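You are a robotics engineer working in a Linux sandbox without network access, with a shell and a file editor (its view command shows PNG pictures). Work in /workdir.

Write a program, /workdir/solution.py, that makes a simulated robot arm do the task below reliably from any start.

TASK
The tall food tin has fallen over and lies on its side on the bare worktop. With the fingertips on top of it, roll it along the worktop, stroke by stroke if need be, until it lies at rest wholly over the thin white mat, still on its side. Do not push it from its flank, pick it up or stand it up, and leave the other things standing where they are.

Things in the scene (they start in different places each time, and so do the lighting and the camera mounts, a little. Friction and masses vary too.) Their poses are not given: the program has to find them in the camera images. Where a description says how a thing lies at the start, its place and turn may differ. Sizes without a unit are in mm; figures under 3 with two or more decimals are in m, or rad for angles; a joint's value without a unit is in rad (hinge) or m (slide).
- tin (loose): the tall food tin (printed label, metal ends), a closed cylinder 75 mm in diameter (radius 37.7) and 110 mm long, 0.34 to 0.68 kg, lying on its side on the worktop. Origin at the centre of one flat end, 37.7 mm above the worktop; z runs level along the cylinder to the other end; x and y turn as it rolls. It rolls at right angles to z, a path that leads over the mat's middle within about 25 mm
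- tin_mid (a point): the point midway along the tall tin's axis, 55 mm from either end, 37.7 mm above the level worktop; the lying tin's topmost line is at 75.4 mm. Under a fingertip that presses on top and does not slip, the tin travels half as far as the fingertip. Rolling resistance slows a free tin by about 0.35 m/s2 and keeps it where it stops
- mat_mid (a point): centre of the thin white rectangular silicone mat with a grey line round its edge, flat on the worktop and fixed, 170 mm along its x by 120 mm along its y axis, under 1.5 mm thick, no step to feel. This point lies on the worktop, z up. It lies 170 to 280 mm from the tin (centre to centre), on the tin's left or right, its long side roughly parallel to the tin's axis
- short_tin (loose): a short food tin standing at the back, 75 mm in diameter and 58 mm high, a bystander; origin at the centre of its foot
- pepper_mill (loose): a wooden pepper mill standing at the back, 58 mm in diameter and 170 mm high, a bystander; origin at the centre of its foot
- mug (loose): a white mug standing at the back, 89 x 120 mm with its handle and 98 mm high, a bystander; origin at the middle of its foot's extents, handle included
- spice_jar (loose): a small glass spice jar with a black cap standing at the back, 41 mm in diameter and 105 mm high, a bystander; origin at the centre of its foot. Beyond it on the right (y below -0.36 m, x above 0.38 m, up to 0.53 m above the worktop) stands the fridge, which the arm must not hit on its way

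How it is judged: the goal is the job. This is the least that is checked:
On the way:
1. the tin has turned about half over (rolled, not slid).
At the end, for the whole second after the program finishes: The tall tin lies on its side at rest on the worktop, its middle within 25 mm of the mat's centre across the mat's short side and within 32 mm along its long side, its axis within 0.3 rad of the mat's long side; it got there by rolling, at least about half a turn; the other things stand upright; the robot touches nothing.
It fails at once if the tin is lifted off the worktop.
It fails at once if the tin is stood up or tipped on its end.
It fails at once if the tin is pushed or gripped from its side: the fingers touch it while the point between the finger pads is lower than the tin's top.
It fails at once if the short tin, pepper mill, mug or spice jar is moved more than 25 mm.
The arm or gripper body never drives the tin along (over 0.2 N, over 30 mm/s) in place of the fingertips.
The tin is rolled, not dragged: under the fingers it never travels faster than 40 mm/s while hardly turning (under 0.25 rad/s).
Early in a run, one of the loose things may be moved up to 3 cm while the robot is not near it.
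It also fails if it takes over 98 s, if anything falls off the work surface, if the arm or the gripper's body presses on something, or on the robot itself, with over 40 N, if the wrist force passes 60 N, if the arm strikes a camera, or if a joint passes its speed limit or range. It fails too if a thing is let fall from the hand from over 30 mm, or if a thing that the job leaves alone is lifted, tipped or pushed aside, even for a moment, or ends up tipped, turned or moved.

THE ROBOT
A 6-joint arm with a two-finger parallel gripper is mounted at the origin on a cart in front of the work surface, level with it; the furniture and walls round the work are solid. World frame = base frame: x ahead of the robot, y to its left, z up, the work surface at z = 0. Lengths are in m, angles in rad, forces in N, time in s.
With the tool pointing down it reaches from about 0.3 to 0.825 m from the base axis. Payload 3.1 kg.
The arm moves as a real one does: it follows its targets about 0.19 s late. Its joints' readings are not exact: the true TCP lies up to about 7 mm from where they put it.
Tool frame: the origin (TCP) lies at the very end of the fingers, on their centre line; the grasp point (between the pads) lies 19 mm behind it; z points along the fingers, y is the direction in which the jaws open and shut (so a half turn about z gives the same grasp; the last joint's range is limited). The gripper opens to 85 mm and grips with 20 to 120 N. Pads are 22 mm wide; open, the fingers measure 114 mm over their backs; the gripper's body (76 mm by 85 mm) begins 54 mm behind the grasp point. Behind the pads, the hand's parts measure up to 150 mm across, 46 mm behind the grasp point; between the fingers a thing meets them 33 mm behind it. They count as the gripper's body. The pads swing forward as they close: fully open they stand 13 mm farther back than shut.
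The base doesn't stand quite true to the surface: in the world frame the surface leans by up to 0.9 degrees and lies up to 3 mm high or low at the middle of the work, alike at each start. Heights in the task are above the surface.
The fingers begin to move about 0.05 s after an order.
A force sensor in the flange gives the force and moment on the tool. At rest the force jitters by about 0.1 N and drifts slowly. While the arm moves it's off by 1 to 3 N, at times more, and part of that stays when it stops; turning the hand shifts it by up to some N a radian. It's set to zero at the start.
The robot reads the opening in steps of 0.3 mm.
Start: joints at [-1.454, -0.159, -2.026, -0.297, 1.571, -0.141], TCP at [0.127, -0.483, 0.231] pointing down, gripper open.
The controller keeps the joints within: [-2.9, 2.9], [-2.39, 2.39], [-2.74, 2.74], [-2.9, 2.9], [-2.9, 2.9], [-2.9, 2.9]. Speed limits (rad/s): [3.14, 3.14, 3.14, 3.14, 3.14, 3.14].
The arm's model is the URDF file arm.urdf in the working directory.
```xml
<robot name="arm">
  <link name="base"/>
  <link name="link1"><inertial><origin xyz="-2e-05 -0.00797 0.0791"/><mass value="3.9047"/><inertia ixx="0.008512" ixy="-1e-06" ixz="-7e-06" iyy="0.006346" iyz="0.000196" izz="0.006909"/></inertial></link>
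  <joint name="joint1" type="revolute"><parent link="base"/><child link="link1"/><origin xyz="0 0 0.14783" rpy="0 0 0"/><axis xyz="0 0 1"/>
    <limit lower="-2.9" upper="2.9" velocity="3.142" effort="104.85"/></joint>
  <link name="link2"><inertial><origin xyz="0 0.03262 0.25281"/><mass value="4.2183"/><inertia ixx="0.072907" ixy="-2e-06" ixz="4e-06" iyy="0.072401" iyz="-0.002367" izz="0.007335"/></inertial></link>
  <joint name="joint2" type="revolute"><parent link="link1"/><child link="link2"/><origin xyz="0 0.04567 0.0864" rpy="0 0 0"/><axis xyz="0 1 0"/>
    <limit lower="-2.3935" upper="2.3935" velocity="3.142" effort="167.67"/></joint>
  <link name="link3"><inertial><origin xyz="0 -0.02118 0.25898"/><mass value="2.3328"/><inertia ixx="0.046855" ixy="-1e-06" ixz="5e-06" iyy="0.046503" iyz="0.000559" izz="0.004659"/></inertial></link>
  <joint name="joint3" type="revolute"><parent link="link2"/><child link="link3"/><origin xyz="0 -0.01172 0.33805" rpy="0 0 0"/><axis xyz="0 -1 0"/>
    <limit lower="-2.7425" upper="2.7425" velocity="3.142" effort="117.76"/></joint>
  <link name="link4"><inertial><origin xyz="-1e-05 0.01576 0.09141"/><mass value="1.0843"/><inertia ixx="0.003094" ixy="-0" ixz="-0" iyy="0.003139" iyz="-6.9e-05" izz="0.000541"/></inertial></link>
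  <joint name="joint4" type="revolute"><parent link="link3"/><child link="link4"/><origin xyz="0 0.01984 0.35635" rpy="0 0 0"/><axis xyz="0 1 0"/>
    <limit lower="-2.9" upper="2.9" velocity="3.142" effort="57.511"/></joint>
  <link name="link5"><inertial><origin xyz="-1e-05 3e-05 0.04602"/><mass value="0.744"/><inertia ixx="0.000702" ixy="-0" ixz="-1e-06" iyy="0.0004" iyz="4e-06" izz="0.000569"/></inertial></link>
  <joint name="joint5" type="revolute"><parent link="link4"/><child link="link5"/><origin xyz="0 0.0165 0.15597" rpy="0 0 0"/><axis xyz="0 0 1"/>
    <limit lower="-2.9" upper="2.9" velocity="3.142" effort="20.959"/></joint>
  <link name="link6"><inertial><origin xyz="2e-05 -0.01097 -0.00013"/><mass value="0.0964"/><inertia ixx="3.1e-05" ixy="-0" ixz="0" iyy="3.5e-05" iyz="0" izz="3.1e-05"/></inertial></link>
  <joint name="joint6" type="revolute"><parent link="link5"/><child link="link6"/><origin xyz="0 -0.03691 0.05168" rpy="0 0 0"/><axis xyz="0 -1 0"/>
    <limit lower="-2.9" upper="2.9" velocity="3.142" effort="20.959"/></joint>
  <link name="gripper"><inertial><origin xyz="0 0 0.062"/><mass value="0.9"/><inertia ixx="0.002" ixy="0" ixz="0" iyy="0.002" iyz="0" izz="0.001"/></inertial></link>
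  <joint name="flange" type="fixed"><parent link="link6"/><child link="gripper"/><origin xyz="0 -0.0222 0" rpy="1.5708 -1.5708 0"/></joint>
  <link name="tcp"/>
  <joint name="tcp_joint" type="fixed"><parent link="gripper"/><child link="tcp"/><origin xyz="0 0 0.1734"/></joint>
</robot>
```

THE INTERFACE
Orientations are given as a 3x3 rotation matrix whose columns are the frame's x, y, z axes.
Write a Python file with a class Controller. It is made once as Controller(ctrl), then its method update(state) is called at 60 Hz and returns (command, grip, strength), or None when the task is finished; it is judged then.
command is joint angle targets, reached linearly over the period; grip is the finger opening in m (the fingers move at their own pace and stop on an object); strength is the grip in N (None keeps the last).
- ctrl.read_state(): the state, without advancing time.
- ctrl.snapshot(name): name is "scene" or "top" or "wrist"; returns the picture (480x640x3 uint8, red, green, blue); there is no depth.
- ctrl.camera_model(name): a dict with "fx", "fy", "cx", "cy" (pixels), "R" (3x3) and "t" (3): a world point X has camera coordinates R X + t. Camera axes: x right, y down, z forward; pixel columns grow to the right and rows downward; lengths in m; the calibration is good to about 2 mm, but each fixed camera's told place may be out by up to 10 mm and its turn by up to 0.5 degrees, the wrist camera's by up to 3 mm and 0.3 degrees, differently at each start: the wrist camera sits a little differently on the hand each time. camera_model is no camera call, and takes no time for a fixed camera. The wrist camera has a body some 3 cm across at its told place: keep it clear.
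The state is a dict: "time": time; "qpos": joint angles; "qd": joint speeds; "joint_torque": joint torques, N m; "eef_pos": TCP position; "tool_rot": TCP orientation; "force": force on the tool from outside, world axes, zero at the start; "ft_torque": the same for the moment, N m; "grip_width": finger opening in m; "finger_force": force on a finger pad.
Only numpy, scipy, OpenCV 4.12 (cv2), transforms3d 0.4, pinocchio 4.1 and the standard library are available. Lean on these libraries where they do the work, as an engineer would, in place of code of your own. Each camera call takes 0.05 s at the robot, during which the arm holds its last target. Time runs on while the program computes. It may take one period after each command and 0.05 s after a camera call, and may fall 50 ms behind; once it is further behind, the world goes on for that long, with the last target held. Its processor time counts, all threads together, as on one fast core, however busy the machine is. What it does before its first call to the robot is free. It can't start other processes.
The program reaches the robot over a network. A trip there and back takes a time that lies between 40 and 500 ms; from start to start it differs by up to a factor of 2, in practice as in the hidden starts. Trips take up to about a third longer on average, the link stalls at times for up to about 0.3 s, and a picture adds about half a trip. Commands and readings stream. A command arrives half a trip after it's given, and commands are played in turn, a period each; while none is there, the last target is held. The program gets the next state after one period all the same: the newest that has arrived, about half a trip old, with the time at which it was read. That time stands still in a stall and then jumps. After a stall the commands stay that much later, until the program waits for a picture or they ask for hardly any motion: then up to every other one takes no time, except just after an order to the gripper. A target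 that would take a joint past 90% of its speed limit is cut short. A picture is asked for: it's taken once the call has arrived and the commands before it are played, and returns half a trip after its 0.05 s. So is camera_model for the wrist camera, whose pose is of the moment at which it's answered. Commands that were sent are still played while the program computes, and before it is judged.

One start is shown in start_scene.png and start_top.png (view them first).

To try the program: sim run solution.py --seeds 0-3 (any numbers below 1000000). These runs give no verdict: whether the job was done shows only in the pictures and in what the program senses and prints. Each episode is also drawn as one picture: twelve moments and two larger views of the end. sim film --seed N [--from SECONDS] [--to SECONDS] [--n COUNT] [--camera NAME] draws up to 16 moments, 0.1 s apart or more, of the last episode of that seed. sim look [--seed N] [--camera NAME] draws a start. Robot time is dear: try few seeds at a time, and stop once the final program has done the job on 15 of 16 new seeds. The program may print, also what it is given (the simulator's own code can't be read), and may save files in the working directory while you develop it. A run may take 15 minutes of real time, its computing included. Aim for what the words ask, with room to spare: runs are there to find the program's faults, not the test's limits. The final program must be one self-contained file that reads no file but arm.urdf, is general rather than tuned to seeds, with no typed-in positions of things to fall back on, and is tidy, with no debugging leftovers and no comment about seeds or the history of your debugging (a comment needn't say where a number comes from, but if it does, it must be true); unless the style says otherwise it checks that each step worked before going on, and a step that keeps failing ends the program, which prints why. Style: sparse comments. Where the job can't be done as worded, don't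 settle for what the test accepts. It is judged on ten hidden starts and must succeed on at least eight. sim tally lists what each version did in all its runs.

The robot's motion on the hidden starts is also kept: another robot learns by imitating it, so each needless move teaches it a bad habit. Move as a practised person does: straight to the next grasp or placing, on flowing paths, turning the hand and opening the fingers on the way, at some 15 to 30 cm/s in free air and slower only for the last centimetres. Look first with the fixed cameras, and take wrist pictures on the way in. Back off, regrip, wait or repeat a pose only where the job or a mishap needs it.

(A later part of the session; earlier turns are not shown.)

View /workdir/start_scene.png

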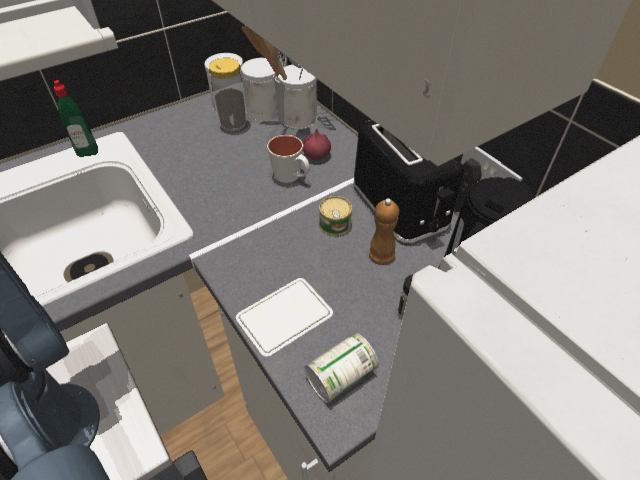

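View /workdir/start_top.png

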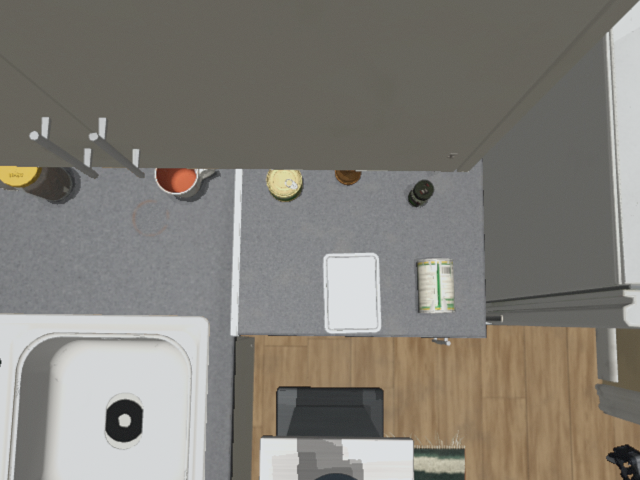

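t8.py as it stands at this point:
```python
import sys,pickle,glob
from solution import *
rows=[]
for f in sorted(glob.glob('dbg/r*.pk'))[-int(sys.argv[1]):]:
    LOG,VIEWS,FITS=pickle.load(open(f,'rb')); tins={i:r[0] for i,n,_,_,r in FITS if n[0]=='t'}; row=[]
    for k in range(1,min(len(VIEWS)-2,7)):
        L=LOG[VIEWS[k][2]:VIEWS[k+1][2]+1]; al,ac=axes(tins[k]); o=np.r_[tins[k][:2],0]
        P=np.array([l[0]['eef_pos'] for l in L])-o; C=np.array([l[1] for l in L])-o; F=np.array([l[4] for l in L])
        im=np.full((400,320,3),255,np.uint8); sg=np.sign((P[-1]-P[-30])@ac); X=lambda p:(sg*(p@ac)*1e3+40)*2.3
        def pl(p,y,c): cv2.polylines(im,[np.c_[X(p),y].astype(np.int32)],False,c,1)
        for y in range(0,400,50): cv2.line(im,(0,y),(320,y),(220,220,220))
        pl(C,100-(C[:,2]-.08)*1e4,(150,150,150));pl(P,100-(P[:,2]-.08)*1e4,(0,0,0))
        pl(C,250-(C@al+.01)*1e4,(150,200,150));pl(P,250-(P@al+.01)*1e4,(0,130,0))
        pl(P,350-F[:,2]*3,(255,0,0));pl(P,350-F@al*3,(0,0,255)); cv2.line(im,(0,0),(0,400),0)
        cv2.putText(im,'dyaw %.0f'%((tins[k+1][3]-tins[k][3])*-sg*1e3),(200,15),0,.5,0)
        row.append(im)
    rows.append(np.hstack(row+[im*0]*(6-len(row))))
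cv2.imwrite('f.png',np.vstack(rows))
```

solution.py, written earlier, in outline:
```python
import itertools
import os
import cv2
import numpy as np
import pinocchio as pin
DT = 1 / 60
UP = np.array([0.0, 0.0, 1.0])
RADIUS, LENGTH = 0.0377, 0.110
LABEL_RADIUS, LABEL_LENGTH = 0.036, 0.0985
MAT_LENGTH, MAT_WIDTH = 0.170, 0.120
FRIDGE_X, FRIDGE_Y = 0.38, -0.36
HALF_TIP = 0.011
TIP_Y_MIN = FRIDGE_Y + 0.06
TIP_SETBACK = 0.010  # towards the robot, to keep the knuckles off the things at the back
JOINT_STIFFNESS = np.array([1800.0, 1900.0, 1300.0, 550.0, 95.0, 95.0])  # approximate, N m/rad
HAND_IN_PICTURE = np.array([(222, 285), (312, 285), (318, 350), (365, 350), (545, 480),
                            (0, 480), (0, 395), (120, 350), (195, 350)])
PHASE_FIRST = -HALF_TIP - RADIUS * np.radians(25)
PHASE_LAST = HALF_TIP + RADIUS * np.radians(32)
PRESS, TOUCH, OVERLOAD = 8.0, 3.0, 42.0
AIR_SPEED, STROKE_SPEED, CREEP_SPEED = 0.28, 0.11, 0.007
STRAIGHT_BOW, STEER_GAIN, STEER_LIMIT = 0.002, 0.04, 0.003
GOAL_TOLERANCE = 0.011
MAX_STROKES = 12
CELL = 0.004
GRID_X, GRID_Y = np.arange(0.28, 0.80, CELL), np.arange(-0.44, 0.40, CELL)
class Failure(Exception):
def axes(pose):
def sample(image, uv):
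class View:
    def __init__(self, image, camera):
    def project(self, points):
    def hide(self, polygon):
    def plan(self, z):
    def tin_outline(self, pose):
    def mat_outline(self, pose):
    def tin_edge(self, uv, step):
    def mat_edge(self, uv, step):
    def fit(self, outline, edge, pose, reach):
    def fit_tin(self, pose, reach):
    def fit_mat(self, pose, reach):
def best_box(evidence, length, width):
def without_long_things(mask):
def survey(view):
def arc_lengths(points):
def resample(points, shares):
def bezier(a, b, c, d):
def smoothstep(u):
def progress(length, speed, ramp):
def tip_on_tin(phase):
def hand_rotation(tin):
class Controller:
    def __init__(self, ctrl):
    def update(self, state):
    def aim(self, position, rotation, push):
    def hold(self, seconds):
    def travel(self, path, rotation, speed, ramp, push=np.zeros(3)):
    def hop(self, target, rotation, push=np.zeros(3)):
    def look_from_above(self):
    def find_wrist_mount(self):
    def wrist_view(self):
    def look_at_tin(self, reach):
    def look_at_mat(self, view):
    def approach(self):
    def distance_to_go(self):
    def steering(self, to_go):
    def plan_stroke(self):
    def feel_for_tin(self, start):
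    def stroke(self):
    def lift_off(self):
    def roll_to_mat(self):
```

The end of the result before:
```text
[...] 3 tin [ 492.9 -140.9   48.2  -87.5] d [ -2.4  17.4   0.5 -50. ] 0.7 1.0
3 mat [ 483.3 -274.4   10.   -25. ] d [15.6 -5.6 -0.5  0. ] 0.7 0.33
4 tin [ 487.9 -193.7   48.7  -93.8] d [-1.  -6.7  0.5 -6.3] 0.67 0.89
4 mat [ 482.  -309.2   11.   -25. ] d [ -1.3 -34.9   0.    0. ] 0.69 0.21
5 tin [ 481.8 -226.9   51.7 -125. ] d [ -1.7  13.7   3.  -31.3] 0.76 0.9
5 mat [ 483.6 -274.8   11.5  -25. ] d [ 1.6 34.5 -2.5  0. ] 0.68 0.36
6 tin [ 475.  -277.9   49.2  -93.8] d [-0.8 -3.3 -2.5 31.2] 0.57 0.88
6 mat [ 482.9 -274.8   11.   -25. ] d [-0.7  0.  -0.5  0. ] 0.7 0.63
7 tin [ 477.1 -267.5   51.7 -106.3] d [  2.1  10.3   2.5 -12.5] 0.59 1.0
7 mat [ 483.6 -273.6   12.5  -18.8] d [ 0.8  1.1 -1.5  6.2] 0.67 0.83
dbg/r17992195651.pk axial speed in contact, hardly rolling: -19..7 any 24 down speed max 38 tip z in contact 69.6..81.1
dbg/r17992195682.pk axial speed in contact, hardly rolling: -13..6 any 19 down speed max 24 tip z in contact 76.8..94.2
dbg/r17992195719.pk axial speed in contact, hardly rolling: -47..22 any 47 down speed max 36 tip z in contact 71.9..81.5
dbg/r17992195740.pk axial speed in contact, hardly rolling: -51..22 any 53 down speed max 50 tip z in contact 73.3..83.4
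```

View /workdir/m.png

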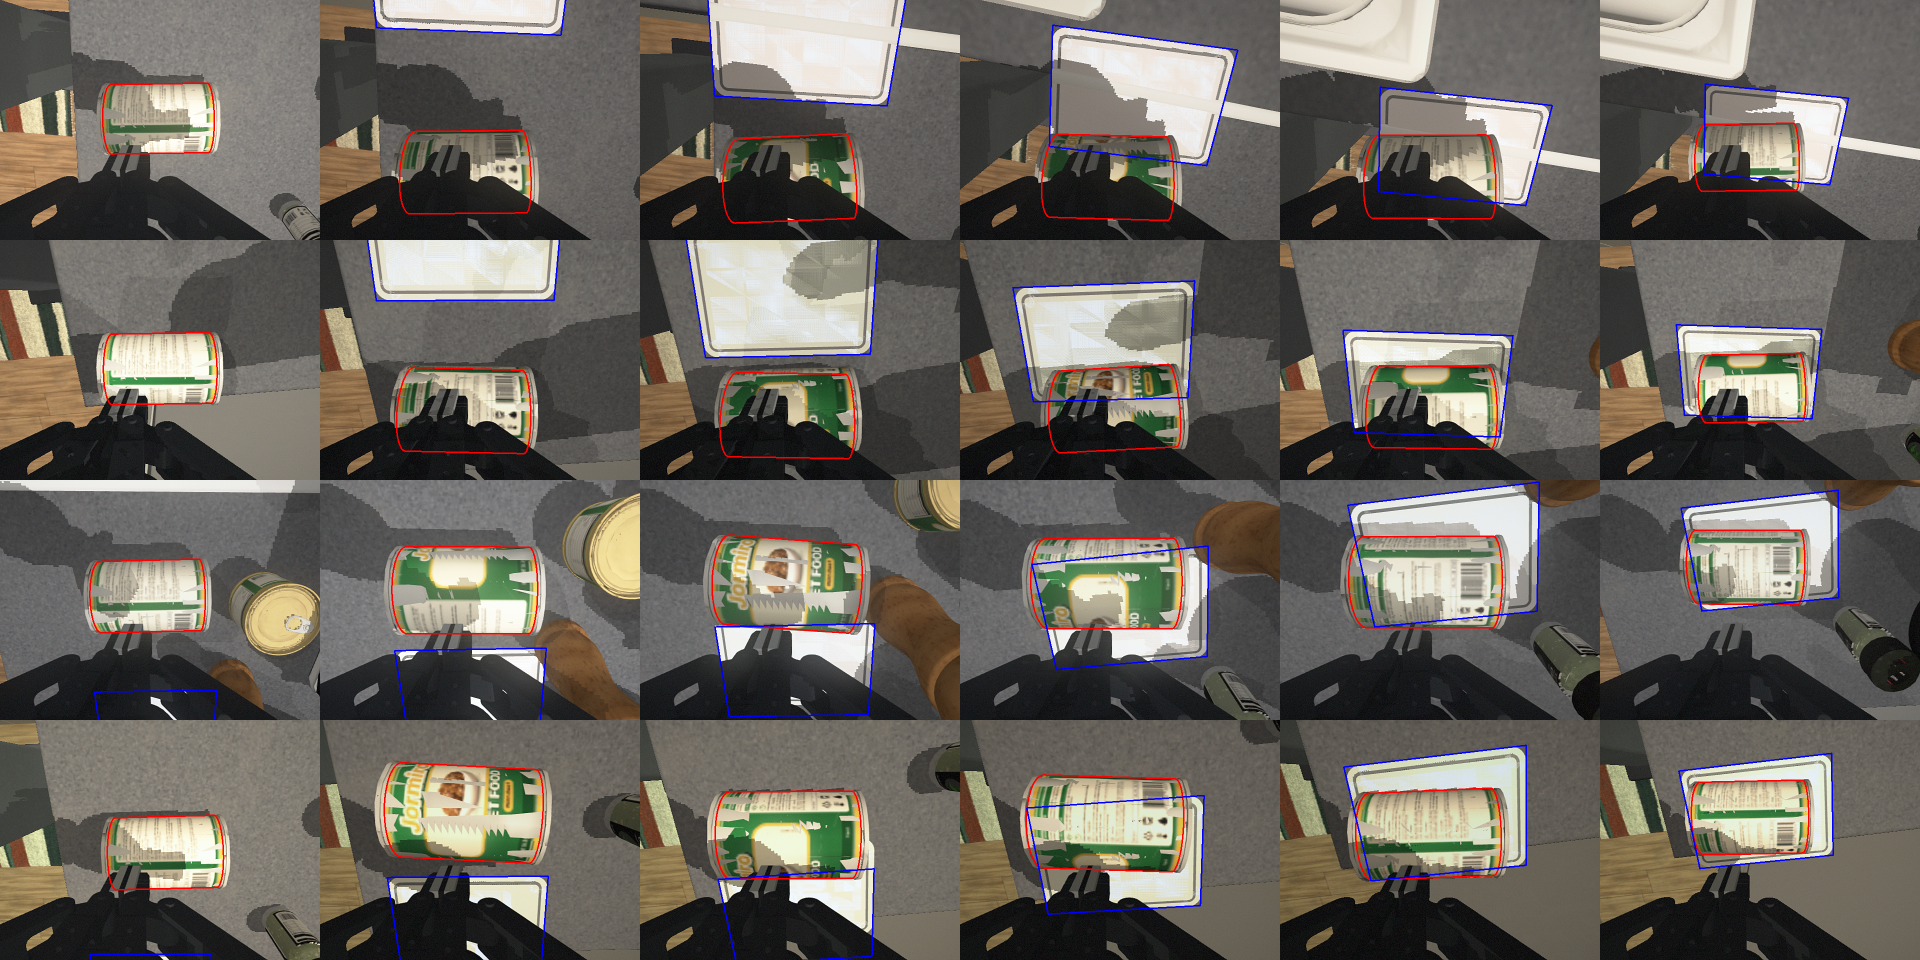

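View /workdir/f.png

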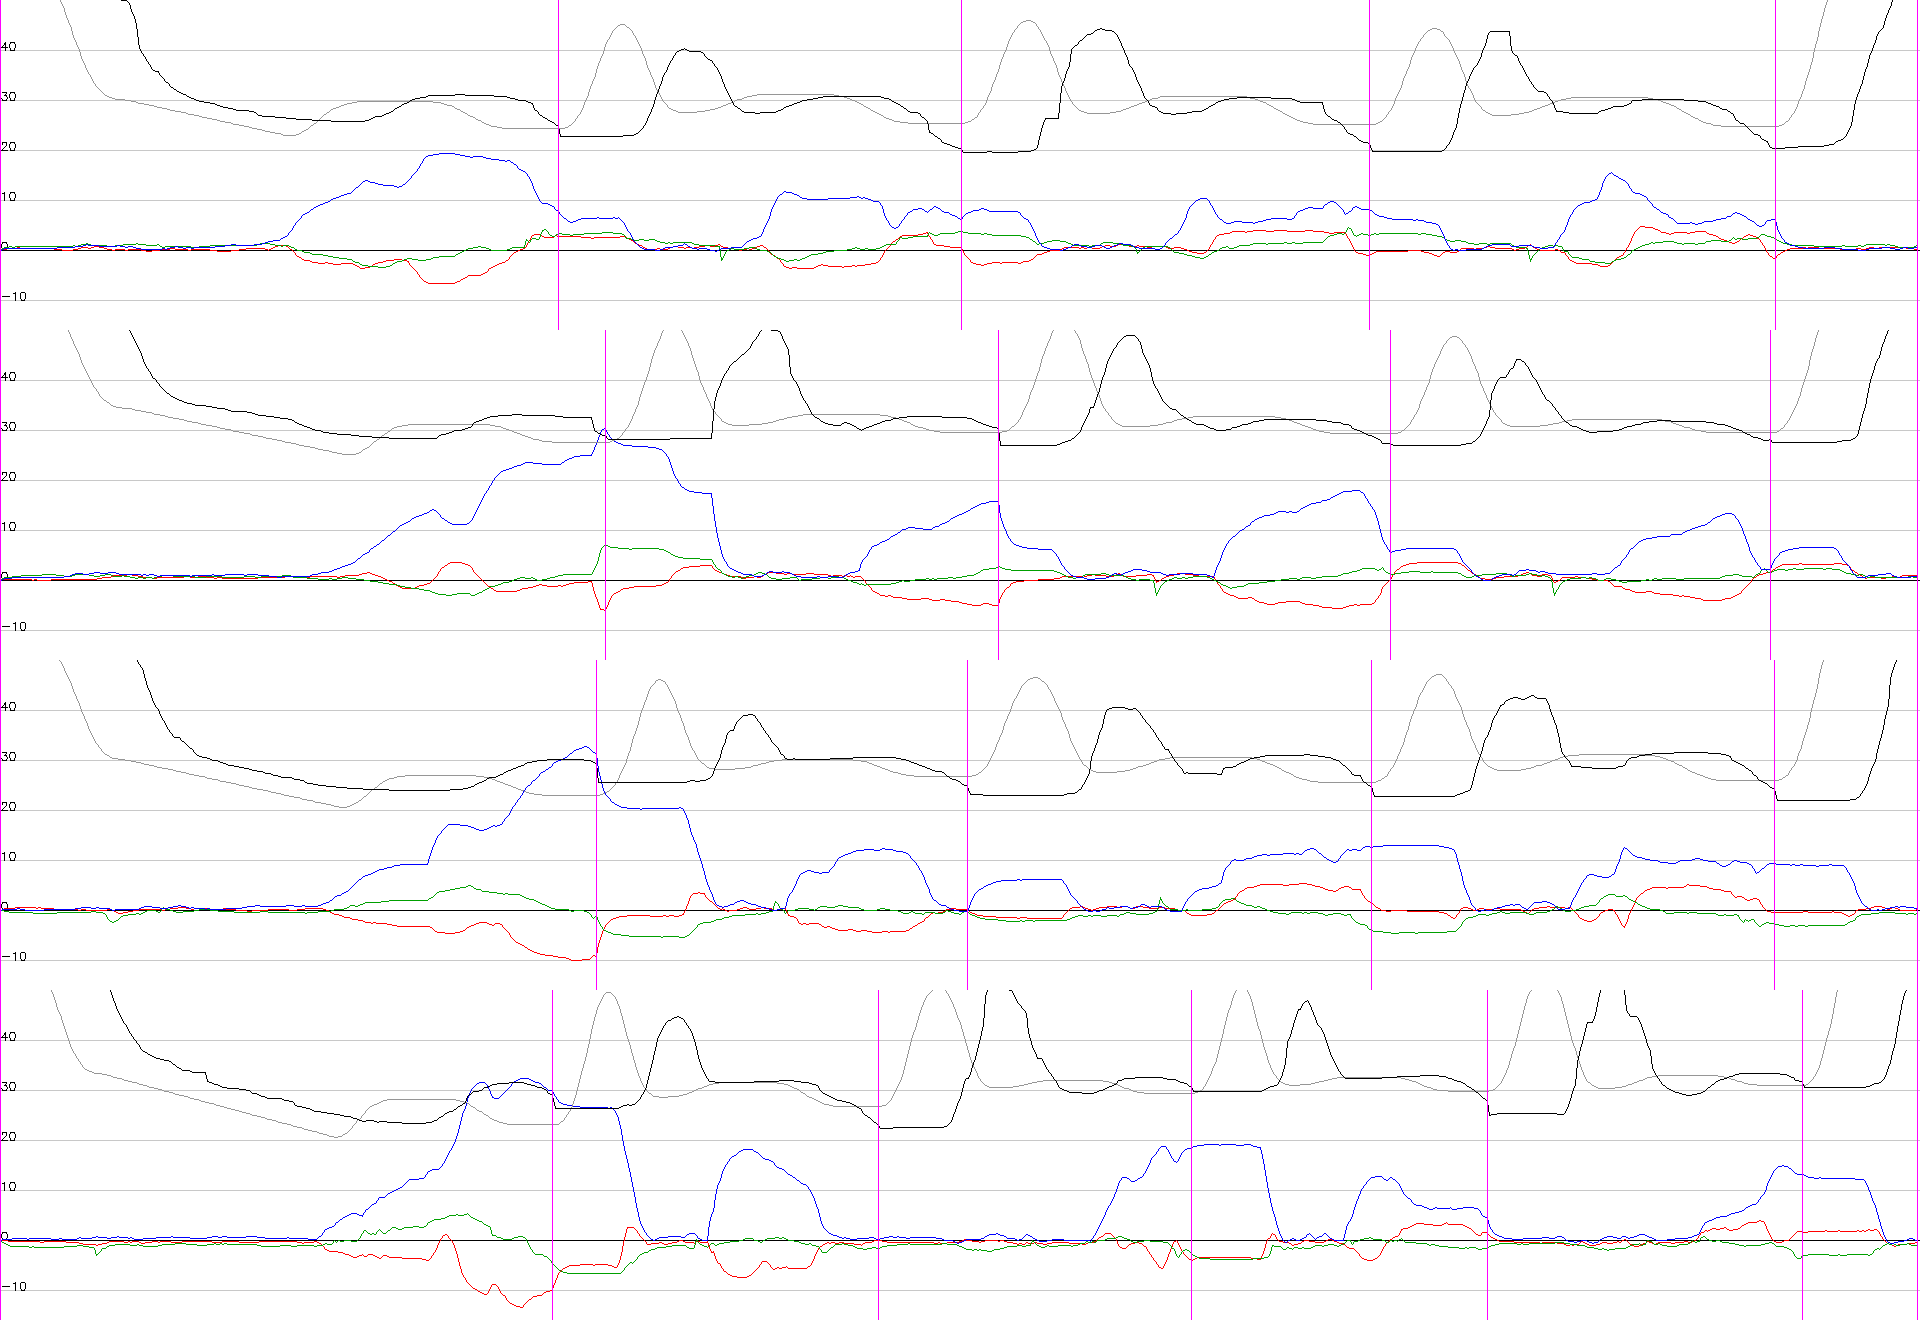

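```bash
cd /workdir; python t8.py 4; cat > t10.py <<'E'
import sys,pickle,glob
from solution import *
out=[]
for f in sorted(glob.glob('dbg/r*.pk')):
    LOG,VIEWS,FITS=pickle.load(open(f,'rb')); im,cam,k=VIEWS[1]; st=LOG[k][0]; v=View(im,cam)
    P=np.array([[.011,0,0],[.011,0,-.0375],[.011,.0075,0],[.011,-.0075,0]])@st['tool_rot'].T+st['eef_pos']; uv=v.project(P)
    c=cv2.resize(im[260:380,210:330,::-1],None,fx=4,fy=4)
    for p in uv: cv2.circle(c,tuple(((p-[210,260]+.5)*4).astype(int)),3,(0,0,255),-1)
    out.append(c); print(uv[0],cam['cx'],cam['cy'],cam['fx'],st['tool_rot'].T@(v.eye-st['eef_pos']))
cv2.imwrite('m.png',np.vstack([np.hstack(out[:4]),np.hstack(out[4:8])]))
E
python t10.py
```

View /workdir/f.png

View /workdir/m.png

```text
[247.84413057 275.75702821] 328.9189674889155 234.62585807257352 431.33311619195223 [ 0.07168684  0.02680928 -0.143269  ]
[250.78946078 288.62129878] 328.9189674889155 234.62585807257352 431.33311619195223 [ 0.07614828  0.02684066 -0.14312719]
[248.9585771  271.38154676] 328.9189674889155 234.62585807257352 431.33311619195223 [ 0.0702025   0.02658379 -0.14342698]
[252.64795651 289.3580363 ] 328.9189674889155 234.62585807257352 431.33311619195223 [ 0.07623919  0.02618238 -0.14268234]
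[234.57748712 299.63076911] 328.9189674889155 234.62585807257352 431.33311619195223 [ 0.08027996  0.02845952 -0.13925475]
[251.98980491 276.74053946] 328.9189674889155 234.62585807257352 431.33311619195223 [ 0.07199531  0.02565116 -0.14384781]
[235.39437425 294.66827179] 328.9189674889155 234.62585807257352 431.33311619195223 [ 0.0781334   0.03059665 -0.14247974]
[221.58969505 311.77295746] 328.9189674889155 234.62585807257352 431.33311619195223 [ 0.08422984  0.03098995 -0.13764917]
```

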